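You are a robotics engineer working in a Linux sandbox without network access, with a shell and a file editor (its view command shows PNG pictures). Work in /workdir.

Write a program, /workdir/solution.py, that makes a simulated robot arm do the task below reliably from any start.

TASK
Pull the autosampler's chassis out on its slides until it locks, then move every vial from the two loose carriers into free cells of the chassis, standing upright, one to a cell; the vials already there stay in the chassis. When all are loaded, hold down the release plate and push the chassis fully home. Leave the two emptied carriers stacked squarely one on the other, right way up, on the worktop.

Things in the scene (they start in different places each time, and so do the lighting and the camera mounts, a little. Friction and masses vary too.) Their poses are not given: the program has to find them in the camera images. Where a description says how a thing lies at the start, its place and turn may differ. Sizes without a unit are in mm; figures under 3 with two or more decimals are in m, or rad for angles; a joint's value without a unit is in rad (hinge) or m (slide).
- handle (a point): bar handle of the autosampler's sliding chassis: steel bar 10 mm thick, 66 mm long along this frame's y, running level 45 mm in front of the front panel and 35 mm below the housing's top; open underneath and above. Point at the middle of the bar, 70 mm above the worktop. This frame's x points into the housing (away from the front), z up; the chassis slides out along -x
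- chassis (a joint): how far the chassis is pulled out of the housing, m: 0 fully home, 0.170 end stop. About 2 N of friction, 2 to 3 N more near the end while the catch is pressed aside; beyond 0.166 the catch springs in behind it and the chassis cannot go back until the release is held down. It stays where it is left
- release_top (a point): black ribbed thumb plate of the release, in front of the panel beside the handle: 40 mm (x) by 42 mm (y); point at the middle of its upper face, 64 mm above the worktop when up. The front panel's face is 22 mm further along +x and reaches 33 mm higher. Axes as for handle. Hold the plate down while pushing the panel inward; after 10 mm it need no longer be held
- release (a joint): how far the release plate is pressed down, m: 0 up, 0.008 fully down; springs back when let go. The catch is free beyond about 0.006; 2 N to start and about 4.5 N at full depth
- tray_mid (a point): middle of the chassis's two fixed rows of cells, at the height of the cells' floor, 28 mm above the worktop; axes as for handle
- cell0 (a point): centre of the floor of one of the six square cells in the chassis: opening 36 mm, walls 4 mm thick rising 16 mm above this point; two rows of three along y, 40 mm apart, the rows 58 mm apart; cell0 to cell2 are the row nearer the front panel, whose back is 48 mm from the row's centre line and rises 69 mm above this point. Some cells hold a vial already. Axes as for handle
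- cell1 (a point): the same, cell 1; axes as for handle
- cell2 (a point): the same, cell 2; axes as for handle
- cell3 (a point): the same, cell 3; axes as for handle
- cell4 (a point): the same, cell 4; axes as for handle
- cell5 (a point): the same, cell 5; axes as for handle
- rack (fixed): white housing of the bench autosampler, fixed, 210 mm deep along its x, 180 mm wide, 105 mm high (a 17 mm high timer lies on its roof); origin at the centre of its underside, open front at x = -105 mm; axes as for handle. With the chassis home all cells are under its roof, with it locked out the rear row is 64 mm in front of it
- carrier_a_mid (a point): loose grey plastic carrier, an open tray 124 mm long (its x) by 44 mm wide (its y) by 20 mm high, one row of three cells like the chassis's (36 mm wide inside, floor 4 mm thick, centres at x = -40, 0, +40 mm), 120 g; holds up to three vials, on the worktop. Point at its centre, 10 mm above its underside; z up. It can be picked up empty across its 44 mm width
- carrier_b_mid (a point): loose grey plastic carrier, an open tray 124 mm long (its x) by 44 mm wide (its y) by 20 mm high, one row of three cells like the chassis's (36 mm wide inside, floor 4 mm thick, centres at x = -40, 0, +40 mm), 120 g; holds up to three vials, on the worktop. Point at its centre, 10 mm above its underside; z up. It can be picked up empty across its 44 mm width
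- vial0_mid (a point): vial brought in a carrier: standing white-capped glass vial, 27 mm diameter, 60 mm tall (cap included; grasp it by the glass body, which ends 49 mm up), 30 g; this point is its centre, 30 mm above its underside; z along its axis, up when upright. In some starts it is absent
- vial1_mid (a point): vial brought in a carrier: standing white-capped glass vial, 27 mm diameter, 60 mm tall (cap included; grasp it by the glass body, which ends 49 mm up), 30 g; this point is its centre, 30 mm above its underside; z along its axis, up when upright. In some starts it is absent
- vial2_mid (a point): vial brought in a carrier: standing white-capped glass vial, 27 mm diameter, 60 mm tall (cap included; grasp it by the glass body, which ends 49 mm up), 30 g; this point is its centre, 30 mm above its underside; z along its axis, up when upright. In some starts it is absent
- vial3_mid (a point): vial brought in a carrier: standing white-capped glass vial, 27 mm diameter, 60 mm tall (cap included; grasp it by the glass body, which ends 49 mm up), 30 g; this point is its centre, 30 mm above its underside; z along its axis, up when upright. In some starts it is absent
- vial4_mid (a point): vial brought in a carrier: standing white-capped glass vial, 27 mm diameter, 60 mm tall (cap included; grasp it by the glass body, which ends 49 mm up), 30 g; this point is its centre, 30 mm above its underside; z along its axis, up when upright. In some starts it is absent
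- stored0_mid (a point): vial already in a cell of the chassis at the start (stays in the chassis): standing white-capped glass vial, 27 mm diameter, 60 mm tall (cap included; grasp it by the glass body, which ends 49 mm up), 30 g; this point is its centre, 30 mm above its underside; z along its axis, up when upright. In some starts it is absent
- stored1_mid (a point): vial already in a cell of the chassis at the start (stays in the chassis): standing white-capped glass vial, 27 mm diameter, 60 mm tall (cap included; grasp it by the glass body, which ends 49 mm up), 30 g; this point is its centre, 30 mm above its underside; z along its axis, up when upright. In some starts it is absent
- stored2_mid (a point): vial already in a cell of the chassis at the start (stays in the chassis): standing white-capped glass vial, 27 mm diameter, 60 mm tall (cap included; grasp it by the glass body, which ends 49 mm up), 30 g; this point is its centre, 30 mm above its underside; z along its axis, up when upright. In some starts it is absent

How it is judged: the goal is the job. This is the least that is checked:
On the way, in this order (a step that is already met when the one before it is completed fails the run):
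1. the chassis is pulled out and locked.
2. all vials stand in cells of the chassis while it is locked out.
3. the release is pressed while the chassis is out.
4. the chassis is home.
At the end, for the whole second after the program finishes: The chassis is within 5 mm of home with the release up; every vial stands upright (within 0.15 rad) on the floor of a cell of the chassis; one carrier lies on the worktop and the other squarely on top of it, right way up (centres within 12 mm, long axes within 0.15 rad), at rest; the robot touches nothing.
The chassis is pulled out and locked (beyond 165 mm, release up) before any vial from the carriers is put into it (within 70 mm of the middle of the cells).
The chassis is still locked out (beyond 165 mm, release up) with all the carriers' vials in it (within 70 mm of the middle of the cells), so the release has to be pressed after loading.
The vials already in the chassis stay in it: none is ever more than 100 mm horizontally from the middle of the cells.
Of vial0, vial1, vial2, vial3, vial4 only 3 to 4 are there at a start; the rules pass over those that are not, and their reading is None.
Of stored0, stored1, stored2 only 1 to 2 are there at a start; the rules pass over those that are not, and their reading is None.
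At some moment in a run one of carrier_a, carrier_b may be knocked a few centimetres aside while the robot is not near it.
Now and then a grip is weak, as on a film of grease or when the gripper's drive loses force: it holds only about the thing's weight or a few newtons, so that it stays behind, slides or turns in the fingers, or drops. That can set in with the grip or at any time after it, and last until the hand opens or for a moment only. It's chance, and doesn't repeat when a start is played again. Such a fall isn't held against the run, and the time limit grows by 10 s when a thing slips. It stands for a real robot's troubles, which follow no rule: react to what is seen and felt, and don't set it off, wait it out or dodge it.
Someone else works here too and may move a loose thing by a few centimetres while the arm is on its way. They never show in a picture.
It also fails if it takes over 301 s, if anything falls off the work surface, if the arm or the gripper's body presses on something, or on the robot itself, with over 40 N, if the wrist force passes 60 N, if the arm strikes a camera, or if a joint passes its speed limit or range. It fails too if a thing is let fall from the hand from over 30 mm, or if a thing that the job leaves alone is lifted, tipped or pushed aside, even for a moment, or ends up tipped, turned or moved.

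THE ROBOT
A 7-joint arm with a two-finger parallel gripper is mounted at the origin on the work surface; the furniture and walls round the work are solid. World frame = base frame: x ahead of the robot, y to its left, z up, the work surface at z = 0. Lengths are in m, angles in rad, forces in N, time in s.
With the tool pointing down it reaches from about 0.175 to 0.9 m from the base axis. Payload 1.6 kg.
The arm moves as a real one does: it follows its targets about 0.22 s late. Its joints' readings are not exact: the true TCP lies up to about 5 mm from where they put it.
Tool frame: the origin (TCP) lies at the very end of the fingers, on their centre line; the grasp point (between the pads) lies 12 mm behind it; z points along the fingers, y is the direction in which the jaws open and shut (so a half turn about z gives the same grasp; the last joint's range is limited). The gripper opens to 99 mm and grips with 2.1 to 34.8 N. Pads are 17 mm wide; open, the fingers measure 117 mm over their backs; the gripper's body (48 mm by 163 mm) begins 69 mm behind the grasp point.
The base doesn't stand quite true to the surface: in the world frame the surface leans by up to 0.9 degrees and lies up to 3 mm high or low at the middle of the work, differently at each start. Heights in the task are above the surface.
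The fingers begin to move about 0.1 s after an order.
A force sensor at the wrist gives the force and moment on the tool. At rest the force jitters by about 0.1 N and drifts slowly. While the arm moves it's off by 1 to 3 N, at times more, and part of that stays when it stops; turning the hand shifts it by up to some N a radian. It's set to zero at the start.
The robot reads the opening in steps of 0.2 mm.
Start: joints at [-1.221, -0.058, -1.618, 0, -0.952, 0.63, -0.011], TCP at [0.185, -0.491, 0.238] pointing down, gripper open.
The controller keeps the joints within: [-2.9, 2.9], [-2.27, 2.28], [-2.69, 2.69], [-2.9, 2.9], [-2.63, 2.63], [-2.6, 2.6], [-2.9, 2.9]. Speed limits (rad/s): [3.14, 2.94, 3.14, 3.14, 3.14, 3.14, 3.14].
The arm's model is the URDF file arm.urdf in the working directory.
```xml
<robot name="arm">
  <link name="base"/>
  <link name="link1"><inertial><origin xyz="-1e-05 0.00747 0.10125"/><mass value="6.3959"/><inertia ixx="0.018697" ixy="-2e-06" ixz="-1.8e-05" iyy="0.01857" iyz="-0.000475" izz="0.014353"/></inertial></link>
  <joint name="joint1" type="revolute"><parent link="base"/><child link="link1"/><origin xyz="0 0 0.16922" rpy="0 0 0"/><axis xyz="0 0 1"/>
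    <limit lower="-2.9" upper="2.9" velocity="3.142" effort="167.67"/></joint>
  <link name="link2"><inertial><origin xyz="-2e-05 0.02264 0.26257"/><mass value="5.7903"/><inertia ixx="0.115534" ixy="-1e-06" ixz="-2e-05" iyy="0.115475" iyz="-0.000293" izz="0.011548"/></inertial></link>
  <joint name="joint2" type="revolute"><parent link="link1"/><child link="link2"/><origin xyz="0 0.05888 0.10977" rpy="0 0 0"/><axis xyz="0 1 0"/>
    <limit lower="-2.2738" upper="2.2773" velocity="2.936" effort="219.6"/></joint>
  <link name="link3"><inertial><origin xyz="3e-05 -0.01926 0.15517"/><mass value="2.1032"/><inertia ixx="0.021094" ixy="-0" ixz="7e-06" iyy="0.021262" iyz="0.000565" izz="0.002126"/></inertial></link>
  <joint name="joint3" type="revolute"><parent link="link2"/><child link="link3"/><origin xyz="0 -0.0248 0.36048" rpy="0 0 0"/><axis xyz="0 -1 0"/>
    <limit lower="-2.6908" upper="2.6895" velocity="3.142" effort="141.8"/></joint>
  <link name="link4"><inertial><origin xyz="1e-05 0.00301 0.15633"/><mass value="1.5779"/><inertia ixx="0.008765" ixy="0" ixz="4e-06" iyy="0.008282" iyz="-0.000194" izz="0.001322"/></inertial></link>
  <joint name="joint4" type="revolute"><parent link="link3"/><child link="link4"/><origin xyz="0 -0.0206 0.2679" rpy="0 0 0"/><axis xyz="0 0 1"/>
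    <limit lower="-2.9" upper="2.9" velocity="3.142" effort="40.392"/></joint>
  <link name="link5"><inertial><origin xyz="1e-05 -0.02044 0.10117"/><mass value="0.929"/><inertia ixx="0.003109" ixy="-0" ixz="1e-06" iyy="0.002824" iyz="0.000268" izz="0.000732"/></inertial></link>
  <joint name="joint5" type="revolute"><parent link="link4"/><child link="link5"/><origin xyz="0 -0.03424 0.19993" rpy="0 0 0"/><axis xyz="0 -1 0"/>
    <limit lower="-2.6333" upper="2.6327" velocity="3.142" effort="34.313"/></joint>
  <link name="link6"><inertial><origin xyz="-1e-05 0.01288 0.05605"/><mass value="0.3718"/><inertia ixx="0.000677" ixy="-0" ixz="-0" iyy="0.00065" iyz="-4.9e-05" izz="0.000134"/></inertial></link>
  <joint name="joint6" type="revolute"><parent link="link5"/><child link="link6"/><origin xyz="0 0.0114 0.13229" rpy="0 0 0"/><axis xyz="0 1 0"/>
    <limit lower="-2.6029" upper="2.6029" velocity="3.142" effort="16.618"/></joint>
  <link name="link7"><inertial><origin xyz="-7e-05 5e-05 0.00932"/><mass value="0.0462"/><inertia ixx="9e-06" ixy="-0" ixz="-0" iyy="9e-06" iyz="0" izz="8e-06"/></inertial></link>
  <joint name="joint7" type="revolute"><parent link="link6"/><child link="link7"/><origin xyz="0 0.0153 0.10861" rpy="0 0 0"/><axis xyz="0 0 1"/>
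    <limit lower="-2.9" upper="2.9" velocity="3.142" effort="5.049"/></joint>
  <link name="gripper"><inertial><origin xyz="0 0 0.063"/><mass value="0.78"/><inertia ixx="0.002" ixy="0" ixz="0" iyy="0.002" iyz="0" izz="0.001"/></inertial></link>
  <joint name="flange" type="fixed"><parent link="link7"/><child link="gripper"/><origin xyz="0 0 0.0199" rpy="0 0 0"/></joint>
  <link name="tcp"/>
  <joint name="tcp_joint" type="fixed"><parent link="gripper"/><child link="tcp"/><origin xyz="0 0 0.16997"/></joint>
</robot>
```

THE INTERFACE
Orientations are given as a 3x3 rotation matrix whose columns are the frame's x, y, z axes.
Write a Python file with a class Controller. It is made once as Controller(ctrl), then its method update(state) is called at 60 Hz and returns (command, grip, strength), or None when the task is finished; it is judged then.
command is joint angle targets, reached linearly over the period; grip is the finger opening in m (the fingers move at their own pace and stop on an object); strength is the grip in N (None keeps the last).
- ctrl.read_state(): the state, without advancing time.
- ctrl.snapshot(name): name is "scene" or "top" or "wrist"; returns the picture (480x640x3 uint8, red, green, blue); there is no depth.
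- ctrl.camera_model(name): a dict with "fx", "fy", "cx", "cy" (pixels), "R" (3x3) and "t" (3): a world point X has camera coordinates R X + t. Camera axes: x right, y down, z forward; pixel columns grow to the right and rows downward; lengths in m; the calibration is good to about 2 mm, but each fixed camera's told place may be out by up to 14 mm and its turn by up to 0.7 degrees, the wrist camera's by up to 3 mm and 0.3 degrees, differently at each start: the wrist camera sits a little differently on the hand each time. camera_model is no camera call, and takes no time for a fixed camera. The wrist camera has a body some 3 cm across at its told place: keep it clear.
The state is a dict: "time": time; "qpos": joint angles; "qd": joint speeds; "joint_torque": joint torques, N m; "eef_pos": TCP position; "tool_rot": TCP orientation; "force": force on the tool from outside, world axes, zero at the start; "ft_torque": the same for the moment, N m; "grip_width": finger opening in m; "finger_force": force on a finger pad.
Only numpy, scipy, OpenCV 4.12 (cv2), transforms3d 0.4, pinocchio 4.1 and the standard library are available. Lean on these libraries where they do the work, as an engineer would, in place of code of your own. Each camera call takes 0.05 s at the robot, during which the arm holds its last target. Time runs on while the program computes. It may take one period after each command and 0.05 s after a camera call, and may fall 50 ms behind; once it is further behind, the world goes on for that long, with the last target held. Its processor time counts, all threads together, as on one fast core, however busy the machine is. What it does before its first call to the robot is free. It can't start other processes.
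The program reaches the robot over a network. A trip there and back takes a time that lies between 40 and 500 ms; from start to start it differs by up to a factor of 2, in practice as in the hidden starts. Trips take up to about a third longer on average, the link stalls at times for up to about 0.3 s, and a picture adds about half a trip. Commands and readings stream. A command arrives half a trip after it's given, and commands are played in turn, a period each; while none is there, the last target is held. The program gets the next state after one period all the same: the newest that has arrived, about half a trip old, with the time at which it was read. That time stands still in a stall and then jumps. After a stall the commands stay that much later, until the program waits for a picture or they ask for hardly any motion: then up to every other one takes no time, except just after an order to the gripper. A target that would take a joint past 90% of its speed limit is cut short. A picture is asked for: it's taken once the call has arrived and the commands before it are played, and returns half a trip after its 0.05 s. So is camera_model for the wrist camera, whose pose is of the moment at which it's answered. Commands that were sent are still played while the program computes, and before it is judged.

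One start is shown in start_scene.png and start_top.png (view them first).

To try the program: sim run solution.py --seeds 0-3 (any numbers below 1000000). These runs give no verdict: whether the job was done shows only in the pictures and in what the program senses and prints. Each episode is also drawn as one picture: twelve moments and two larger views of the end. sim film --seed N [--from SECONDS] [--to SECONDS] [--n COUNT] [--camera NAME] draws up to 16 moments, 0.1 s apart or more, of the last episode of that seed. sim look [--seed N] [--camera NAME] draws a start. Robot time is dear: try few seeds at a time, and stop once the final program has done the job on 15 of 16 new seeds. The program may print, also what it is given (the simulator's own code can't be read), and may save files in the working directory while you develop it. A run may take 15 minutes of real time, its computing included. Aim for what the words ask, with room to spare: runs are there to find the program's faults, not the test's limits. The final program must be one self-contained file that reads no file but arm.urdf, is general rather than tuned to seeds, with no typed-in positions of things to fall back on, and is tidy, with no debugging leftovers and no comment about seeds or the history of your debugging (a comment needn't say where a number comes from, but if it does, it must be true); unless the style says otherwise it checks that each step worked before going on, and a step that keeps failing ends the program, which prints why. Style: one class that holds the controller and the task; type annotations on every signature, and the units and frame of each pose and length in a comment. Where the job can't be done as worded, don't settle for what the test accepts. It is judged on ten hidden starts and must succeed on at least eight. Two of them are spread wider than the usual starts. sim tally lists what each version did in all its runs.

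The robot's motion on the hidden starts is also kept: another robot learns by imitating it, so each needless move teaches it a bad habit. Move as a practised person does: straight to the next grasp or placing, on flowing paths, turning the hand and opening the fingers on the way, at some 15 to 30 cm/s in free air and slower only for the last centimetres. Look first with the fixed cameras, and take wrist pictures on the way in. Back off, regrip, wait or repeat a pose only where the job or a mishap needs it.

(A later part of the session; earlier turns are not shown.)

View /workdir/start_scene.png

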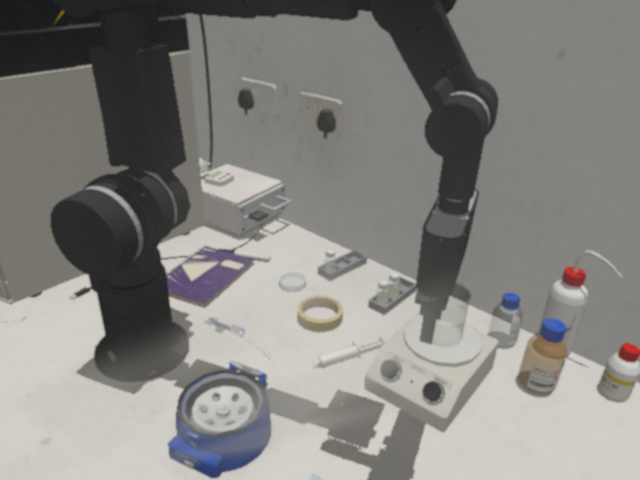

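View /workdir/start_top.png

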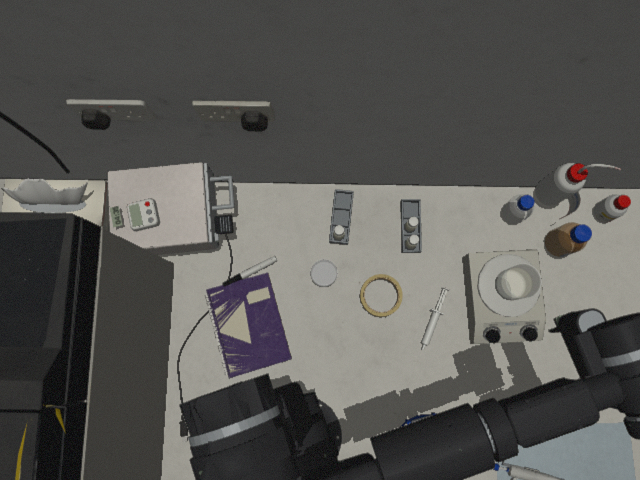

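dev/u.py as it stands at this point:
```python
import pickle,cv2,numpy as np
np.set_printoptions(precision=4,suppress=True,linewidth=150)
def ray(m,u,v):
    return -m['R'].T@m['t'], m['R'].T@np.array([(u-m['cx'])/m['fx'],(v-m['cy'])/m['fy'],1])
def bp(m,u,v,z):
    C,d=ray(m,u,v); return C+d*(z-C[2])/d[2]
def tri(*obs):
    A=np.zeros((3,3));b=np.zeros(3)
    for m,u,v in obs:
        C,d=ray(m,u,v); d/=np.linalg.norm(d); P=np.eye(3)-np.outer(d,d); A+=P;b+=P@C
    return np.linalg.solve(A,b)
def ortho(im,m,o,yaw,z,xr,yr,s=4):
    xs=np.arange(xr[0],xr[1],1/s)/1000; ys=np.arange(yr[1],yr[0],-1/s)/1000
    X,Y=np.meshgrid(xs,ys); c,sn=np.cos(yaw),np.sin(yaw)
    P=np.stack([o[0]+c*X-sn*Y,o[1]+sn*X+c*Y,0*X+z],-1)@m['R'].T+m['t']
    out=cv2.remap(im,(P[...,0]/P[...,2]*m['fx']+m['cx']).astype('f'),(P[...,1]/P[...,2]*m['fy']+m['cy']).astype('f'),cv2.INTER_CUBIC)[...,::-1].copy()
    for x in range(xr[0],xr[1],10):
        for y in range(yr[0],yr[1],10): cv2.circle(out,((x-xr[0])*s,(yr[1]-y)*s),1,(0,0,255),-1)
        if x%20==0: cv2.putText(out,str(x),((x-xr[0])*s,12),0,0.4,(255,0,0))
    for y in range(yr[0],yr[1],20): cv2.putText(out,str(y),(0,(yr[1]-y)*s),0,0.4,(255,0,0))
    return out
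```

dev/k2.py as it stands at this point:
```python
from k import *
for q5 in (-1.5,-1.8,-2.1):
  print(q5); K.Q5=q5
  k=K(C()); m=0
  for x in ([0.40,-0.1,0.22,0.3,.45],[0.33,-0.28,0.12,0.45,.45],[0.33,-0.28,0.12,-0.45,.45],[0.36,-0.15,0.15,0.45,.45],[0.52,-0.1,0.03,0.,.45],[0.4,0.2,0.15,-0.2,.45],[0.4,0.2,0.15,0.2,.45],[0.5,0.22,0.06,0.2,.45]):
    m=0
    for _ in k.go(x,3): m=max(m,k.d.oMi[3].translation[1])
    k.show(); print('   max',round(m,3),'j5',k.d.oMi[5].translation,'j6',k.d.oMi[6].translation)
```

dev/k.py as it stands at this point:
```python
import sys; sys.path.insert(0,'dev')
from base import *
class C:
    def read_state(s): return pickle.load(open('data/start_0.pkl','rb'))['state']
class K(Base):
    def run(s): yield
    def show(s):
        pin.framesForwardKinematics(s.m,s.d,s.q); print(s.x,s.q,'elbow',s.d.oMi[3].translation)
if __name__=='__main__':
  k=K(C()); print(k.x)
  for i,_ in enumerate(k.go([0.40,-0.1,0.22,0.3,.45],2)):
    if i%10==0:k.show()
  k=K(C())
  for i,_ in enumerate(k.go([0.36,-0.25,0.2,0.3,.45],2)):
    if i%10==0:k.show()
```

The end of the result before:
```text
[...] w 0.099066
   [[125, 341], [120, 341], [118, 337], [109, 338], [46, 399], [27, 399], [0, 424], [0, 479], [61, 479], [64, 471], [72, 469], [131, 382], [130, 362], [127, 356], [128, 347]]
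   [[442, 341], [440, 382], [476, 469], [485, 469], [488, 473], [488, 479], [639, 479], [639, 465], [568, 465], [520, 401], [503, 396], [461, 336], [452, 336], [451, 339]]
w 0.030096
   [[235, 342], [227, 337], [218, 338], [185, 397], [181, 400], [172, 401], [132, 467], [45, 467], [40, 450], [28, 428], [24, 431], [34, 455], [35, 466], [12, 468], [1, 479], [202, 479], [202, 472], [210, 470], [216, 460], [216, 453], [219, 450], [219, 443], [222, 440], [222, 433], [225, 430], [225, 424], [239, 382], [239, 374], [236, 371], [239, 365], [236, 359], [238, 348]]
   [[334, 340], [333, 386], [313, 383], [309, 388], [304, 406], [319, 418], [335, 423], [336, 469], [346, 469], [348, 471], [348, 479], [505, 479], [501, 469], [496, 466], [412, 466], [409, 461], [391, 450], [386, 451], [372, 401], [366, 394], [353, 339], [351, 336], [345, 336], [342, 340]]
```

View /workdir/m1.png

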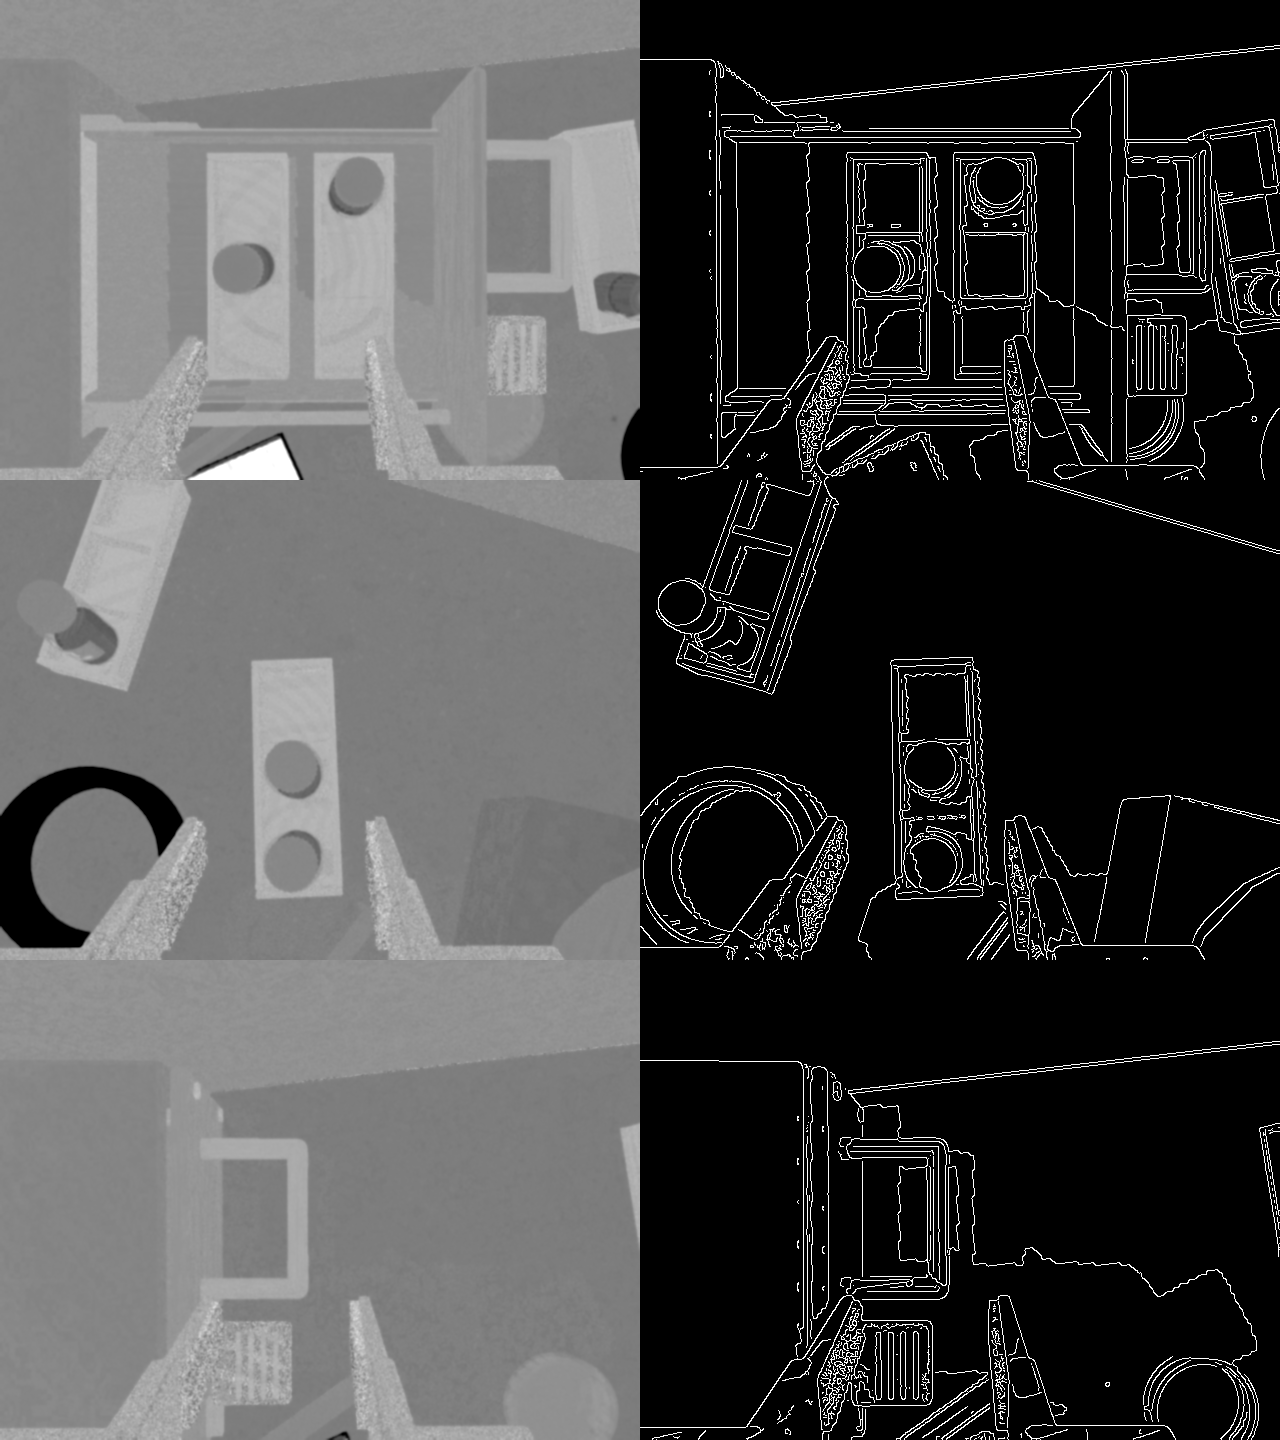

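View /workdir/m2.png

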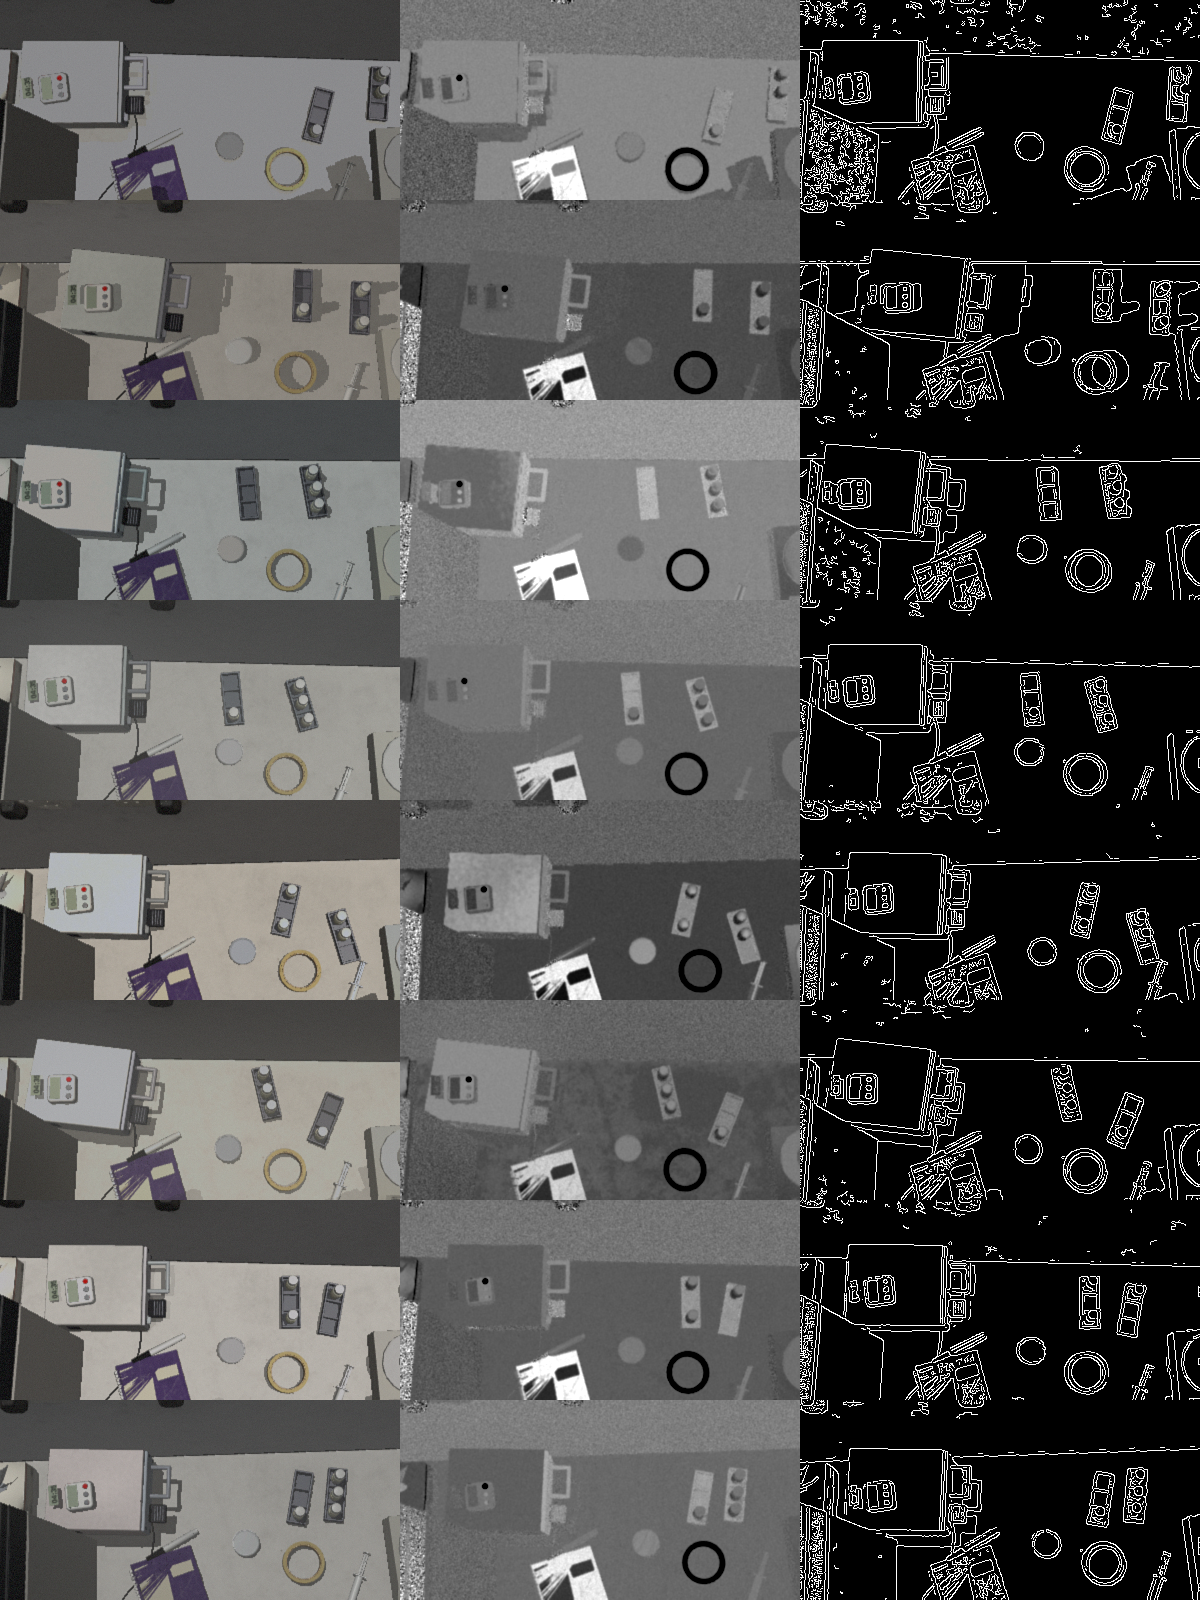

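```bash
cd /workdir; cat > dev/a7.py <<'E'
from u import *
l,p1=pickle.load(open('data/e1.pkl','rb'))
x=p1[1]; m=x[2]; st=x[3]
Rt=st['tool_rot'].T@m['R'].T; C=st['tool_rot'].T@(-m['R'].T@m['t']-st['eef_pos'])
def pt(obs):
    (w,u,v),(w2,u2,v2)=obs; d=m['fx']*abs(w-w2)/2/abs(u-u2)
    P=C+Rt@np.array([(u-m['cx'])/m['fx']*d,(v-m['cy'])/m['fy']*d,d]); P[1]-=np.sign(P[1])*w/2
    return P*1000
for n,o in dict(tipoutR=[(.0991,462,336),(.0301,352.5,336)],tipinR=[(.0991,452,336),(.0301,343,336)],tipoutL=[(.0991,109,337),(.0301,219,337)],tipinL=[(.0991,118,337),(.0301,228,337)],
 stepL=[(.0991,46,399),(.0301,184,399)],wideL=[(.0991,26,400),(.0301,172,401)],wideR=[(.0991,520,400),(.0301,373,401)],baseR=[(.0991,568,465),(.0301,390,466)],baseL=[(.05,80,467),(.0301,131,468)],
 padR=[(.0991,442,340),(.0301,334,340)],padR2=[(.0991,439.5,381),(.0301,333,381)],padR3=[(.0991,475,468),(.0301,336,469)],padL3=[(.0991,71,470),(.0301,210,470)],padL2=[(.0991,132,381),(.0301,239,382)],endR=[(.05,560,465),(.0301,499,466)]).items(): print(n,pt(o))
E
python dev/a7.py; cat > dev/k2.py <<'E'
import sys; sys.path.insert(0,'dev')
import k,base
from k import *
for q5 in (-1.2,-1.4,-1.6):
  print(q5); base.np.interp=lambda *a:q5
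  k=K(C()); m=0
  for x in ([0.44,0.1,0.16,0,.3],[0.36,-0.28,0.1,0.45,.3],[0.36,-0.28,0.15,-0.45,.3],[0.38,-0.15,0.15,0.45,.3],[0.52,-0.1,0.03,0.,.3],[0.42,0.2,0.15,-0.15,.3],[0.42,0.2,0.06,-0.15,.3],[0.5,0.22,0.06,0.15,.3]):
    m=-1
    for _ in k.go(x,3): m=max(m,k.d.oMi[3].translation[1])
    print(x,'   max',round(m,3),'j5',k.d.oMi[5].translation,'j6',k.d.oMi[6].translation,k.q[4])
E
python dev/k2.py
```

```text
tipoutR [-6.5347 -7.3168 -2.2779]
tipinR [-6.2014 -4.3478 -1.5996]
tipoutL [-6.4806  4.4909 -3.0071]
tipinL [-6.4827  1.6682 -3.008 ]
stepL [ -6.2945   6.4028 -37.3438]
wideL [-10.0311   7.2894 -43.5805]
wideR [-10.584  -10.0321 -44.3391]
baseR [-10.4017 -11.4246 -66.4141]
baseL [ -9.5079   8.924  -65.9487]
padR [-4.3061 -1.5225 -0.5988]
padR2 [ 9.4435 -1.2414 -2.378 ]
padR3 [  9.4836  -1.4903 -43.1926]
padL3 [ 10.0327  -0.3173 -43.3072]
padL2 [ 9.1052 -1.0229 -3.0374]
endR [-21.217  -27.246  -79.6444]
-1.2
[0.44, 0.1, 0.16, 0, 0.3]    max 0.14 j5 [0.3195 0.0742 0.5736] j6 [0.3563 0.0854 0.4465] -1.1876821116598804
[0.36, -0.28, 0.1, 0.45, 0.3]    max 0.111 j5 [ 0.2188 -0.3403  0.5031] j6 [ 0.268  -0.3258  0.3806] -1.1955060746421637
[0.36, -0.28, 0.15, -0.45, 0.3]    max 0.113 j5 [ 0.2293 -0.2462  0.5599] j6 [ 0.27   -0.2526  0.4337] -1.2008712725457507
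[0.38, -0.15, 0.15, 0.45, 0.3]    max 0.124 j5 [ 0.2352 -0.2123  0.5508] j6 [ 0.2911 -0.1996  0.431 ] -1.201247936265292
[0.52, -0.1, 0.03, 0.0, 0.3]    max 0.119 j5 [ 0.4257 -0.1391  0.4442] j6 [ 0.4271 -0.1145  0.3137] -1.1944227531549916
[0.42, 0.2, 0.15, -0.15, 0.3]    max 0.036 j5 [0.3084 0.197  0.5669] j6 [0.3419 0.2013 0.4385] -1.2023652752494416
[0.42, 0.2, 0.06, -0.15, 0.3]    max -0.001 j5 [0.3294 0.2161 0.48  ] j6 [0.3426 0.202  0.3487] -1.1974172591696115
[0.5, 0.22, 0.06, 0.15, 0.3]    max 0.04 j5 [0.417  0.1959 0.4796] j6 [0.4204 0.1937 0.3469] -1.1985248458509854
-1.4
[0.44, 0.1, 0.16, 0, 0.3]    max 0.124 j5 [0.3454 0.0828 0.5789] j6 [0.3563 0.0855 0.4466] -1.3871477008749942
[0.36, -0.28, 0.1, 0.45, 0.3]    max 0.095 j5 [ 0.2324 -0.3633  0.5029] j6 [ 0.2679 -0.3257  0.3806] -1.3958216178421308
[0.36, -0.28, 0.15, -0.45, 0.3]    max 0.094 j5 [ 0.2486 -0.2657  0.564 ] j6 [ 0.2699 -0.2525  0.4336] -1.4008555224242554
[0.38, -0.15, 0.15, 0.45, 0.3]    max 0.105 j5 [ 0.2555 -0.231   0.555 ] j6 [ 0.291  -0.1995  0.431 ] -1.4014645768016656
[0.52, -0.1, 0.03, 0.0, 0.3]    max 0.102 j5 [ 0.4508 -0.147   0.4402] j6 [ 0.4271 -0.1145  0.3137] -1.3939993838444635
[0.42, 0.2, 0.15, -0.15, 0.3]    max 0.034 j5 [0.3295 0.2143 0.5701] j6 [0.342  0.2014 0.4385] -1.4031519107036603
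[0.42, 0.2, 0.06, -0.15, 0.3]    max 0.017 j5 [0.3505 0.2344 0.4772] j6 [0.3427 0.2021 0.3487] -1.3970708226376911
[0.5, 0.22, 0.06, 0.15, 0.3]    max 0.052 j5 [0.4398 0.209  0.4773] j6 [0.4204 0.1937 0.3469] -1.3985070191928983
-1.6
[0.44, 0.1, 0.16, 0, 0.3]    max 0.107 j5 [0.3731 0.0916 0.5782] j6 [0.3564 0.0855 0.4466] -1.5868897216489872
[0.36, -0.28, 0.1, 0.45, 0.3]    max 0.077 j5 [ 0.2474 -0.3862  0.497 ] j6 [ 0.2679 -0.3256  0.3806] -1.5965021994392694
[0.36, -0.28, 0.15, -0.45, 0.3]    max 0.073 j5 [ 0.2693 -0.2859  0.5622] j6 [ 0.2699 -0.2525  0.4336] -1.6008012238077256
[0.38, -0.15, 0.15, 0.45, 0.3]    max 0.085 j5 [ 0.2776 -0.2499  0.553 ] j6 [ 0.2909 -0.1994  0.431 ] -1.6016879286689572
[0.52, -0.1, 0.03, 0.0, 0.3]    max 0.082 j5 [ 0.4758 -0.1544  0.4306] j6 [ 0.427  -0.1145  0.3137] -1.593729266772814
[0.42, 0.2, 0.15, -0.15, 0.3]    max 0.034 j5 [0.3523 0.2316 0.5674] j6 [0.342  0.2015 0.4385] -1.6040478617791656
[0.42, 0.2, 0.06, -0.15, 0.3]    max 0.035 j5 [0.3722 0.2519 0.4683] j6 [0.3428 0.2022 0.3487] -1.596731938857799
[0.5, 0.22, 0.06, 0.15, 0.3]    max 0.065 j5 [0.4629 0.2216 0.4696] j6 [0.4205 0.1937 0.3469] -1.5985736624137237
```

```bash
cd /workdir; cat > solution.py <<'E'
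"""Load the autosampler: pull the chassis out, move the vials in, close it, stack the carriers.

Lengths are in m, angles in rad, forces in N, times in s. Frames:
  world    the robot's base frame.
  tool     origin at the TCP, z along the fingers, y along the jaws' travel.
  chassis  origin on the worktop under the middle of the handle, x into the housing, z up.
  carrier  origin at the centre of its underside, x along the row of cells, z up.
A *pose* of a thing is (x, y, z, yaw) of its frame in the world frame.
A *hand pose* is (x, y, z, yaw, lean): the TCP in the world frame, the heading of the side that
carries the camera, and the angle by which the fingers point that way instead of straight down.
"""
from collections.abc import Callable, Generator, Sequence
from types import SimpleNamespace
from typing import Any

import cv2
import numpy as np
import pinocchio as pin
from scipy.spatial.transform import Rotation

Array = np.ndarray
View = SimpleNamespace                  # a picture with its camera and its edge maps
Steps = Generator[None, None, Any]      # yields once per control period
Model = Callable[[Array], Array]        # camera place (m, the thing's frame) -> the thing's edges

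# Chassis, m, chassis frame.
TRAVEL = 0.170
HANDLE = np.array([0.0, 0.0, 0.070])
RELEASE = np.array([0.023, 0.070, 0.064])
RELEASE_STROKE = 0.008
TRAY_MID = np.array([0.128, 0.025, 0.028])
CELLS = np.array([TRAY_MID + (x, y, 0.0) for x in (-0.029, 0.029) for y in (-0.04, 0.0, 0.04)])
HOUSING_FRONT = 0.053                   # x of the roof's front edge with the chassis home

# Carrier, m, carrier frame.
CARRIER_SIZE = np.array([0.124, 0.044, 0.020])
CARRIER_CELLS = np.array([(x, 0.0, 0.004) for x in (-0.04, 0.0, 0.04)])

# Vial, m; heights are above its underside.
VIAL_WIDTH = 0.027
VIAL_HEIGHT = 0.060
CAP_RADIUS = 0.011

# Hand.
LEAN = 0.30            # rad; keeps the camera off the wall and has it look straight down
WRIST_BEND = -1.25     # rad, joint 5; keeps elbow and wrist off the tall instrument beside the arm
PAD_DEPTH = 0.012      # m, tool frame: the grasp point lies this far behind the TCP
VIAL_GRASP = 0.038     # m, grasp point above a vial's underside
CARRIER_GRASP = 0.020  # m, grasp point above a carrier's underside
CARRY_HEIGHT = 0.150   # m, TCP above the worktop: a held vial clears the front panel
LOOK_HEIGHT = 0.105    # m, TCP above the worktop when it looks at a carrier

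# Motion.
PERIOD = 1 / 60        # s
FAST, NEAR, SLOW = 0.28, 0.12, 0.04     # m/s: free air, beside things, last centimetre
ACCELERATION = 0.7     # m/s^2
TURN_LENGTH = 0.20     # m of path that one rad of hand turn counts for
TRIES = 4

# Edge fitting.
LUMA, TINT = 0, 1      # an edge shows in brightness, or in blue against red (blind to shadows)
BINS = 8               # edge directions told apart


class Controller:
    """Runs the job as a generator that is stepped once per control period."""

    def __init__(self, ctrl: Any) -> None:
        self.model = pin.buildModelFromUrdf("arm.urdf")
        self.data = self.model.createData()
        self.tcp_frame = self.model.getFrameId("tcp")
        self.ctrl = ctrl
        self.state = ctrl.read_state()
        self.joints = np.array(self.state["qpos"], float)
        side = -self.state["tool_rot"][:, 0]
        # Commanded hand pose (m, rad, world frame), finger opening (m) and grip (N).
        self.hand = np.r_[self.state["eef_pos"], np.arctan2(side[1], side[0]), 0.0]
        self.opening = float(self.state["grip_width"])
        self.strength = 8.0
        self.lens: dict[str, Any] = {}
        self.mount = pin.SE3.Identity()         # wrist camera in the tool frame (m)
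        self.chassis = np.zeros(4)              # pose (m, rad, world frame)
        self.carriers: list[Array] = []         # poses (m, rad, world frame), nearest the chassis first
        self.filled: list[bool] | None = None   # per cell of the chassis, once it has been seen
        self.script = self.job()

    def update(self, state: dict[str, Any]) -> tuple[Array, float, float] | None:
        self.state = state
        try:
            next(self.script)
        except StopIteration:
            print("Job done.")
            return None
        except RuntimeError as trouble:
            print(f"Stopped: {trouble}.")
            return None
        return self.joints, self.opening, self.strength

    # ---------------------------------------------------------------- TASK

    # ---------------------------------------------------------------- motion

    @staticmethod
    def turn(yaw: float) -> Array:
        """Rotation by yaw (rad) about the vertical."""
        return pin.rpy.rpyToMatrix(0.0, 0.0, float(yaw))

    def point(self, pose: Array, local: Sequence[float]) -> Array:
        """World position (m) of a point given in the frame (m) of the thing at pose."""
        return pose[:3] + np.asarray(local) @ self.turn(pose[3]).T

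    @staticmethod
    def tool_rotation(hand: Array) -> Array:
        """Tool axes in the world frame for a hand pose."""
        return pin.rpy.rpyToMatrix(0.0, float(np.pi - hand[4]), float(hand[3]))

    def grasp_pose(self, point: Array, yaw: float, lean: float = LEAN) -> Array:
        """Hand pose that puts the grasp point at point (m, world frame)."""
        hand = np.r_[point, yaw, lean]
        hand[:3] += PAD_DEPTH * self.tool_rotation(hand)[:, 2]
        return hand

    @staticmethod
    def at_height(hand: Array, z: float) -> Array:
        """The same hand pose with the TCP at z (m, world frame)."""
        return np.r_[hand[:2], z, hand[3:]]

    @staticmethod
    def shifted(hand: Array, by: Sequence[float]) -> Array:
        """The same hand pose moved by a vector (m, world frame)."""
        return hand + np.r_[by, 0.0, 0.0]

    def command(self, hand: Array) -> None:
        """Set the joint targets for a hand pose; the spare freedom draws joint 5 to WRIST_BEND."""
        goal = pin.SE3(self.tool_rotation(hand), hand[:3].copy())
        q = self.joints.copy()
        bend = np.clip(0.02 * (WRIST_BEND - q[4]), -0.002, 0.002)
        for _ in range(2):
            jacobian = pin.computeFrameJacobian(self.model, self.data, q, self.tcp_frame, pin.LOCAL)
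            pin.framesForwardKinematics(self.model, self.data, q)
            error = pin.log6(self.data.oMf[self.tcp_frame].actInv(goal)).vector
            q += np.linalg.lstsq(np.vstack([jacobian, np.eye(7)[4]]), np.r_[error, bend], rcond=1e-3)[0]
        if np.any(np.abs(q) > self.model.upperPositionLimit - 0.03) or np.abs(q - self.joints).max() > 0.045:
            raise RuntimeError("the arm cannot follow the path")
        self.joints, self.hand = q, hand.copy()

    def plan(self, legs: Sequence[tuple[Array, float]], blend: float) -> Array:
        """Hand poses, one per period, along legs of (hand pose, top speed in m/s), the corners
        rounded over at most blend (m)."""
        scale = np.array([1.0, 1.0, 1.0, TURN_LENGTH, TURN_LENGTH])
        corners, speeds = [self.hand * scale], []
        for hand, speed in legs:
            if np.linalg.norm(hand * scale - corners[-1]) > 2e-4:
                corners.append(hand * scale)
                speeds.append(speed)
        if not speeds:
            return np.empty((0, 5))
        u = np.linspace(0.0, 1.0, 41)[1:, None]
        path, limit = [corners[0][None]], [np.zeros(1)]
        for a, b, c, v_in, v_out in zip(corners, corners[1:], corners[2:], speeds, speeds[1:]):
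            before, after = np.linalg.norm(b - a), np.linalg.norm(c - b)
            enter = b + (a - b) * min(blend / before, 0.49)
            leave = b + (c - b) * min(blend / after, 0.49)
            path += [path[-1][-1] * (1 - u) + enter * u, enter * (1 - u) ** 2 + 2 * b * u * (1 - u) + leave * u**2]
            limit += [np.full(40, v_in), v_in + (v_out - v_in) * u[:, 0]]
        path = np.vstack(path + [path[-1][-1] * (1 - u) + corners[-1] * u])
        limit = np.concatenate(limit + [np.full(40, speeds[-1])])
        step = np.linalg.norm(np.diff(path, axis=0), axis=1)
        heading = np.diff(path, axis=0) / step[:, None]
        curvature = np.linalg.norm(np.diff(heading, axis=0), axis=1) / (0.5 * (step[1:] + step[:-1]))
        limit[1:-1] = np.minimum(limit[1:-1], np.sqrt(ACCELERATION / (curvature + 1e-9)))
        limit[-1] = 0.0
        along = np.r_[0.0, np.cumsum(step)]
        speed = np.sqrt((limit**2 + 2 * ACCELERATION * np.abs(along[:, None] - along)).min(axis=1))
        times = np.r_[0.0, np.cumsum(2 * step / (speed[1:] + speed[:-1]))]
        ticks = np.arange(PERIOD, times[-1] + PERIOD, PERIOD)
        return np.column_stack([np.interp(ticks, times, axis) for axis in path.T]) / scale

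    def move(self, *legs: tuple[Array, float], blend: float = 0.04,
             stop: Callable[[], bool] = lambda: False) -> Steps:
        """Flow through the legs (see plan); returns False if stop() cut the move short."""
        for hand in self.plan(legs, blend):
            if stop():
                return False
            self.command(hand)
            yield
        return True

    def until(self, done: Callable[[], bool], timeout: float) -> Steps:
        """Hold the target until done(), at most for timeout (s); returns done()."""
        for _ in range(round(timeout / PERIOD)):
            if done():
                break
            yield
        return done()

    def arrive(self, within: float = 0.003) -> Steps:
        """Let the lagging arm come within the given distance (m) of its target."""
        return (yield from self.until(lambda: self.lag() < within, 1.5))

    def lag(self) -> float:
        """Distance (m) from the measured TCP to its target."""
        return float(np.linalg.norm(self.state["eef_pos"] - self.hand[:3]))

    def feel(self, direction: Array, distance: float, lead: Callable[[float], float],
             done: Callable[[], bool]) -> Steps:
        """Advance along direction (unit, world frame) until done(), at most by distance (m).
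        The target never passes lead(measured advance), both in m, so that a stiff contact stays
        light however late the readings come. Returns done()."""
        start, advance = self.hand.copy(), 0.0
        for _ in range(round(8.0 / PERIOD)):
            measured = float((self.state["eef_pos"] - start[:3]) @ direction)
            if done() or measured > distance - 0.001:
                break
            advance += np.clip(10.0 * (min(lead(measured), distance) - advance), 0.0, SLOW) * PERIOD
            self.command(self.shifted(start, advance * direction))
            yield
        return done()

    def close(self, strength: float, width: float) -> Steps:
        """Close the jaws with strength (N); returns whether they hold something of that width (m)."""
        self.opening, self.strength = 0.0, strength
        yield from self.until(lambda: self.holds(width) or self.state["grip_width"] < width - 0.005, 1.5)
        return self.holds(width)

    def holds(self, width: float) -> bool:
        """Whether the jaws press on something of this width (m)."""
        return abs(self.state["grip_width"] - width) < 0.0025 and self.state["finger_force"] > 0.05

    def let_go(self, opening: float) -> Steps:
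        """Open the jaws to opening (m) and wait until they are off the thing."""
        held = min(self.state["grip_width"], opening - 0.004)
        self.opening = opening
        yield from self.until(lambda: self.state["grip_width"] > held + 0.001, 1.5)

    # ---------------------------------------------------------------- pictures

    def make_view(self, picture: Array, camera: dict[str, Any], hidden: Array | None = None) -> View:
        """Prepare a picture for fitting: per channel and edge direction, the distance (pixels) to
        the nearest such edge. hidden marks the pixels that the hand covers."""
        logs = np.log(cv2.GaussianBlur(picture.astype(np.float32), (0, 0), 1.0) + 8.0)
        luma = cv2.transform(logs, np.full((1, 3), 1 / 3))
        tint = cv2.GaussianBlur(logs[..., 2] - logs[..., 0], (0, 0), 0.8)
        maps = []
        for plane, gain in ((luma, 400.0), (tint, 1300.0)):
            dx, dy = (cv2.Sobel(plane, cv2.CV_32F, *order, scale=gain) for order in ((1, 0), (0, 1)))
            rows, columns = np.nonzero(cv2.Canny(dx.astype(np.int16), dy.astype(np.int16), 40, 80, L2gradient=True))
            normal = np.arctan2(dy[rows, columns], dx[rows, columns])
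            for index in range(BINS):
                alike = np.abs(np.sin(normal - index * np.pi / BINS)) < np.sin(np.pi / BINS)
                blank = np.ones(luma.shape, np.uint8)
                blank[rows[alike], columns[alike]] = 0
                maps.append(cv2.distanceTransform(blank, cv2.DIST_L2, 3))
        rotation, shift = np.asarray(camera["R"]), np.asarray(camera["t"])
        matrix = np.array([[camera["fx"], 0, camera["cx"]], [0, camera["fy"], camera["cy"]], [0, 0, 1]])
        return View(luma=luma, tint=tint, distances=np.vstack(maps), focal=camera["fx"],
                    projection=matrix @ np.c_[rotation, shift], eye=-rotation.T @ shift,
                    hidden=np.zeros(luma.shape, np.uint8) if hidden is None else hidden)

    @staticmethod
    def project(view: View, points: Array) -> Array:
        """Pixels of points (m, world frame)."""
        rays = points @ view.projection[:, :3].T + view.projection[:, 3]
        return rays[..., :2] / rays[..., 2:]

    def wrist_camera(self, tool: pin.SE3) -> dict[str, Any]:
        """The wrist camera's model for the tool at this placement (m)."""
        inverse = (tool * self.mount).inverse()
        return {**self.lens, "R": inverse.rotation.copy(), "t": inverse.translation.copy()}

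    def wrist_view(self) -> View:
        """Take a wrist picture; the fingers are marked as hidden."""
        picture = self.ctrl.snapshot("wrist")
        self.state = self.ctrl.read_state()
        tool = pin.SE3(np.array(self.state["tool_rot"]), np.array(self.state["eef_pos"]))
        view = self.make_view(picture, self.wrist_camera(tool))
        # Boxes round a finger's blade, shank and slide: half width in x, y from the pad, z (m, tool frame).
        for x, y, z in ((0.010, (-0.002, 0.009), (0.002, -0.042)), (0.013, (-0.002, 0.012), (-0.040, -0.078)),
                        (0.024, (-0.06, 0.06), (-0.076, -0.085))):
            for side in (-1, 1):
                box = np.array([(a, side * (self.state["grip_width"] / 2 + b), c) for a in (-x, x) for b in y for c in z])
                pixels = self.project(view, box @ tool.rotation.T + tool.translation)
                cv2.fillConvexPoly(view.hidden, cv2.convexHull(pixels.astype(np.int32)), 1)
        return view

    def look(self) -> Steps:
        """Wrist picture at the end of the move under way."""
        yield from self.arrive()
        return self.wrist_view()

    def calibrate_wrist(self) -> None:
        """Find where the wrist camera really sits, from where it sees the open fingers."""
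        picture = self.ctrl.snapshot("wrist")
        self.lens = self.ctrl.camera_model("wrist")
        state = self.ctrl.read_state()
        tool = pin.SE3(np.array(state["tool_rot"]), np.array(state["eef_pos"]))
        self.mount = tool.actInv(pin.SE3(np.array(self.lens["R"]), np.array(self.lens["t"])).inverse())
        view = self.make_view(picture, self.wrist_camera(pin.SE3.Identity()))
        edges = self.finger_edges(state["grip_width"])
        offset = np.zeros(3)    # m, tool frame
        for step, reach in ((0.001, 6.0), (0.0002, 2.0)):
            offsets = offset + step * (np.indices((9, 9, 9)).reshape(3, -1).T - 4)
            offset = offsets[np.argmin(self.misfit(view, edges, offsets, 0.0, reach))]
        self.mount.translation = self.mount.translation - offset

    # ---------------------------------------------------------------- shapes
    # Edges are rows of (point, direction, channel), in m in the thing's own frame.

    @staticmethod
    def line(a: Sequence[float], b: Sequence[float], *channels: int, spacing: float = 0.005) -> Array:
        a, b = np.array(a), np.array(b)
        length = np.linalg.norm(b - a)
        count = max(2, round(length / spacing))
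        return np.array([(*(a + (b - a) * (i + 0.5) / count), *(b - a) / length, channel)
                         for i in range(count) for channel in channels])

    def finger_edges(self, opening: float) -> Array:
        """Outline of the fingers as the wrist camera sees it (m, tool frame) at this opening (m)."""
        outline = [((-0.0082, 0.0032, 0.0), (-0.0082, 0.0057, 0.0)),
                   ((-0.0082, 0.0059, -0.001), (-0.0082, 0.0080, -0.036)),
                   ((-0.0120, 0.0087, -0.043), (-0.0117, 0.0102, -0.063)),
                   ((-0.0060, 0.0, -0.0003), (0.0076, 0.0, -0.0003)),
                   ((0.0076, 0.0, -0.001), (0.0080, 0.0, -0.040)),
                   ((-0.0229, 0.001, -0.077), (-0.0229, 0.012, -0.077))]
        return np.vstack([self.line(*((np.array(ends) + (0, opening / 2, 0)) * (1, side, 1)), LUMA,
                                    spacing=np.linalg.norm(np.subtract(*ends)) / 10)
                          for ends in outline for side in (-1, 1)])

    def row_edges(self, eye: Array, base: Array, half: Array) -> Array:
        """A row of three cells whose underside is centred on base, with half its outer size in x and y."""
        top, edges = base[2] + CARRIER_SIZE[2], []
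        for axis in (0, 1):
            for side in (-1, 1):
                out = np.eye(2)[axis] * side
                facing = (eye - base)[:2] @ out > half[axis]
                for inset, z, channel in ((0.0, top, LUMA), (0.004, top, LUMA), (0.0, base[2] if facing else top, TINT)):
                    middle = base[:2] + out * (half - inset)
                    along = np.eye(2)[1 - axis] * (half - inset - 0.001)
                    edges.append(self.line((*middle - along, z), (*middle + along, z), channel,
                                           spacing=half[1 - axis] / 9))
        return np.vstack(edges)

    def carrier_edges(self, eye: Array) -> Array:
        return self.row_edges(eye, np.zeros(3), CARRIER_SIZE[:2] / 2)

    def tray_edges(self, eye: Array) -> Array:
        return np.vstack([self.row_edges(eye, CELLS[i] - (0, 0, 0.004), CARRIER_SIZE[1::-1] / 2) for i in (1, 4)])

    def front_edges(self, eye: Array) -> Array:
        """Handle, release plate and the top of the front panel."""
        z = HANDLE[2]
        edges = [self.line((-0.005, -0.033, z), (-0.005, 0.033, z), LUMA, TINT),
                 self.line((0.005, -0.027, z), (0.005, 0.027, z), LUMA, TINT)]
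        edges += [self.line((0.006, y, z), (0.036, y, z), LUMA, TINT) for y in (-0.038, -0.028, 0.028, 0.038)]
        edges += [self.line((x, -0.060, 0.095), (x, 0.110, 0.095), LUMA, spacing=0.008) for x in (0.045, 0.051)]
        for side in (-1, 1):
            edges += [self.line(RELEASE + (side * 0.020, -0.018, 0), RELEASE + (side * 0.020, 0.018, 0), LUMA, spacing=0.003),
                      self.line(RELEASE + (-0.017, side * 0.021, 0), RELEASE + (0.017, side * 0.021, 0), LUMA, spacing=0.003)]
        return np.vstack(edges)

    def closed_edges(self, eye: Array) -> Array:
        """The front with the chassis home, and the roof behind it."""
        front, z = HOUSING_FRONT, 0.104
        return np.vstack([self.front_edges(eye), self.line((front, -0.060, z), (front, 0.110, z), LUMA, spacing=0.008),
                          *(self.line((front + 0.005, y, z), (0.16, y, z), LUMA) for y in TRAY_MID[1] + (-0.09, 0.09))])

    @staticmethod
    def cap_edges(eye: Array) -> Array:
        """Rim of a vial's cap, about the middle of its top."""
        return np.array([(CAP_RADIUS * np.cos(a), CAP_RADIUS * np.sin(a), 0.0, -np.sin(a), np.cos(a), 0.0, LUMA)
                         for a in np.arange(40) * np.pi / 20])

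    # ---------------------------------------------------------------- fitting

    def misfit(self, view: View, edges: Array, origins: Array, yaw: float, reach: float,
               unseen: float = 0.6) -> Array:
        """Mean distance of the edges from the picture's, as a share of reach (pixels), for the
        shape at each of origins (m, world frame); a hidden point counts as unseen."""
        turn = self.turn(yaw)
        points, middle = edges[:, :3] @ turn.T, origins.mean(axis=0)
        du, dv = (self.project(view, points + middle + 0.001 * edges[:, 3:6] @ turn.T) - self.project(view, points + middle)).T
        layer = np.round(np.arctan2(du, -dv) * BINS / np.pi) % BINS + BINS * edges[:, 6]
        own = (points @ view.projection[:, :3].T + view.projection[:, 3]).astype(np.float32)
        shift = (origins @ view.projection[:, :3].T).astype(np.float32)
        depth = shift[:, 2:] + own[:, 2]
        u, v = (shift[:, :1] + own[:, 0]) / depth, (shift[:, 1:2] + own[:, 1]) / depth
        hidden = cv2.remap(view.hidden, u, v, cv2.INTER_NEAREST, borderValue=1)
        distance = cv2.remap(view.distances, u, v + (layer * len(view.luma)).astype(np.float32), cv2.INTER_LINEAR,
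                             borderMode=cv2.BORDER_REPLICATE)
        return np.where(hidden, np.float32(unseen), np.minimum(distance / np.float32(reach), 1)).mean(axis=1)

    def fit(self, view: View, model: Model, guess: Array, span: float, swing: float,
            rise: bool = True) -> tuple[Array, float]:
        """Pose of a shape, sought within span (m) and swing (rad) of guess, its height too if rise.
        Also returns the share of its edges that the picture bears out."""
        pose = np.array(guess, float)
        pixel = np.linalg.norm(view.eye - pose[:3]) / view.focal      # m per pixel
        coarse = max(0.003, 2 * pixel) if span > 0.01 else 0.0015
        for level, step in enumerate((coarse, coarse / 2, coarse / 4, 0.0005, 0.00025)):
            edges = model(self.turn(pose[3]).T @ (view.eye - pose[:3]))
            centre, size = edges[:, :3].mean(axis=0), edges[:, :2].std(axis=0).max()
            pivot, turn_step = self.point(pose, centre), 0.6 * step / size
            count = int(np.ceil(span / step)) if level == 0 else 2
            turns = int(np.ceil(swing / turn_step)) if level == 0 else 2 * (swing > 0)
            sight = (view.eye - pivot) / (view.eye - pivot)[2]
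            across = np.arange(-count, count + 1) * step
            lifts = np.arange(-2, 3) * 2.5 * step if rise and level > 0 else np.zeros(1)
            x, y, lift = (axis.reshape(-1, 1) for axis in np.meshgrid(across, across, lifts))
            pivots = pivot + x * (1, 0, 0) + y * (0, 1, 0) + lift * sight
            doubt = 0.02 * ((pivots[:, 2] - centre[2] - guess[2]) / 0.01) ** 2
            yaws = pose[3] + np.arange(-turns, turns + 1) * turn_step
            cost = np.array([self.misfit(view, edges[::2] if level == 0 and len(edges) > 150 else edges, pivots - self.turn(yaw) @ centre, yaw,
                                         max(2.0, 1.5 * step / pixel)) + doubt for yaw in yaws])
            best_yaw, best = np.unravel_index(np.argmin(cost), cost.shape)
            pose = np.r_[pivots[best] - self.turn(yaws[best_yaw]) @ centre, yaws[best_yaw]]
        return pose, 1.0 - float(self.misfit(view, edges, pose[None, :3], pose[3], 3.0, unseen=0.8)[0])

    def dark_patches(self, view: View, size: Sequence[float], z: float, count: int) -> list[Array]:
        """Poses of the best matches for a dark, bluish rectangle of this size (m) at height z
        (m, world frame), anywhere in front of the arm and within its reach."""
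        grain, corner = 0.004, np.array([0.175, -0.7])      # m per pixel; m, world frame
        to_world = np.array([[grain, 0, corner[0]], [0, grain, corner[1]], [0, 0, z], [0, 0, 1]])
        plan = cv2.warpPerspective(3 * view.tint - view.luma, view.projection @ to_world, (150, 350),
                                   flags=cv2.INTER_LINEAR | cv2.WARP_INVERSE_MAP, borderMode=cv2.BORDER_REPLICATE)
        half, band = np.array(size) / 2, 0.010
        radius = int(np.ceil((np.linalg.norm(half) + band) / grain))
        grid = (np.indices((2 * radius + 1,) * 2)[::-1].transpose(1, 2, 0) - radius) * grain
        yaws, scores = np.arange(-np.pi / 2, np.pi / 2, 0.13), []
        for yaw in yaws:
            local = grid @ self.turn(yaw)[:2, :2]
            beyond = np.abs(local) - half
            sides = []
            for axis in (0, 1):
                for side in (-1, 1):
                    near = (beyond[..., 1 - axis] < 0) & (local[..., axis] * side > 0) & (np.abs(beyond[..., axis]) < band)
                    inner, outer = near & (beyond[..., axis] < 0), near & (beyond[..., axis] > 0)
                    sides.append(cv2.filter2D(plan, -1, (inner / inner.sum() - outer / outer.sum()).astype(np.float32)))
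            scores.append(np.min(sides, axis=0) + 0.5 * np.mean(sides, axis=0))
        score, best_yaw = np.max(scores, axis=0), yaws[np.argmax(scores, axis=0)]
        found = []
        for _ in range(count):
            row, column = np.unravel_index(np.argmax(score), score.shape)
            found.append(np.r_[corner + grain * np.array([column, row]), 0.0, best_yaw[row, column]])
            cv2.circle(score, (int(column), int(row)), round(0.04 / grain), -np.inf, -1)
        return found

    def find_chassis(self, view: View) -> Array:
        """Pose of the closed chassis in the top picture, found by its black release plate."""
        fits = []
        for plate in self.dark_patches(view, (0.040, 0.042), RELEASE[2], 6):
            edges = self.closed_edges(view.eye)
            poses = [np.r_[plate[:3] - self.turn(yaw) @ (RELEASE * (1, 1, 0)), yaw] for yaw in np.arange(-np.pi, np.pi, 0.05)]
            guess = min(poses[::1], key=lambda pose: self.misfit(view, edges, pose[None, :3], pose[3], 4.0)[0])
            fits.append(self.fit(view, self.closed_edges, guess, 0.005, 0.05, rise=False))
        pose, match = max(fits, key=lambda fit: fit[1])
        return pose, [round(f[1],2) for f in fits]

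    def find_carriers(self, view: View) -> list[Array]:
        """Poses of the two carriers in the top picture."""
        fits = [self.fit(view, self.carrier_edges, guess, 0.004, 0.08, rise=False)
                for guess in self.dark_patches(view, CARRIER_SIZE[:2], CARRIER_SIZE[2], 5)]
        return fits

    def job(self):
        yield
E
cat > dev/v.py <<'E'
import sys; sys.path[:0]=['.','dev']
from u import *
import glob,time,solution as S, pinocchio as pin
D=pickle.load(open('data/start_0.pkl','rb'))
class Fake:
    im=None; st=D['state']
    def read_state(s): return s.st
    def snapshot(s,n): return s.im
    def camera_model(s,n): return D[n][1]
F=Fake(); c=S.Controller(F)
def draw(im,view,model,pose,k=1,col=None):
    e=model(c.turn(pose[3]).T@(view.eye-pose[:3]))
    for p,ch in zip(c.project(view,c.point(pose,e[:,:3])),e[:,6]):
        cv2.circle(im,tuple(int(round(((x+.5)*k-.5)*16)) for x in p),16,col or ((0,0,255),(0,255,0))[int(ch)],-1,cv2.LINE_AA,4)
def wv(x):
    F.im=x[1];F.st=x[3]; return c.wrist_view()
def big(im,k=2): return cv2.resize(im[...,::-1],None,fx=k,fy=k)
def sheet(ims,n,name):
    ims=list(ims)+[ims[0]*0]*(-len(ims)%n); cv2.imwrite(name,np.vstack([np.hstack(ims[i:i+n]) for i in range(0,len(ims),n)]))
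E
cat > dev/t1.py <<'E'
from v import *
out=[]
F.im=D['wrist'][0]; c.calibrate_wrist()
m=D['wrist'][1];st=D['state']; told=st['tool_rot'].T@(-m['R'].T@m['t']-st['eef_pos']); print((c.mount.translation-told)*1000)
for f in sorted(glob.glob('data/wl/*')):
    F.im=cv2.imread(f)[...,::-1].copy(); t=time.process_time(); c.calibrate_wrist(); out.append((c.mount.translation-told)*1000)
print(np.array(out).T.round(1),np.mean(out,0),np.std(out,0),time.process_time()-t)
v=c.make_view(F.im,c.wrist_camera(pin.SE3.Identity())); im=big(F.im); draw(im,v,lambda e:c.finger_edges(.099066),np.zeros(4),2); cv2.imwrite('m2.png',im[600:])
ims=[]
for f in sorted(glob.glob('data/tl/*')):
    im=cv2.imread(f)[...,::-1].copy(); t=time.process_time(); v=c.make_view(im,D['top'][1]); t1=time.process_time(); p,q=c.find_chassis(v); t2=time.process_time();fs=c.find_carriers(v)
    print(p,q,[round(x[1],2) for x in fs],round(t1-t,2),round(t2-t1,2),round(time.process_time()-t2,2))
    o=big(im,1); draw(o,v,c.closed_edges,p)
    for x in sorted(fs,key=lambda x:-x[1])[:2]: draw(o,v,c.carrier_edges,x[0])
    ims.append(o[150:300,100:500])
sheet(ims,5,'m1.png')
E
python dev/t1.py
```

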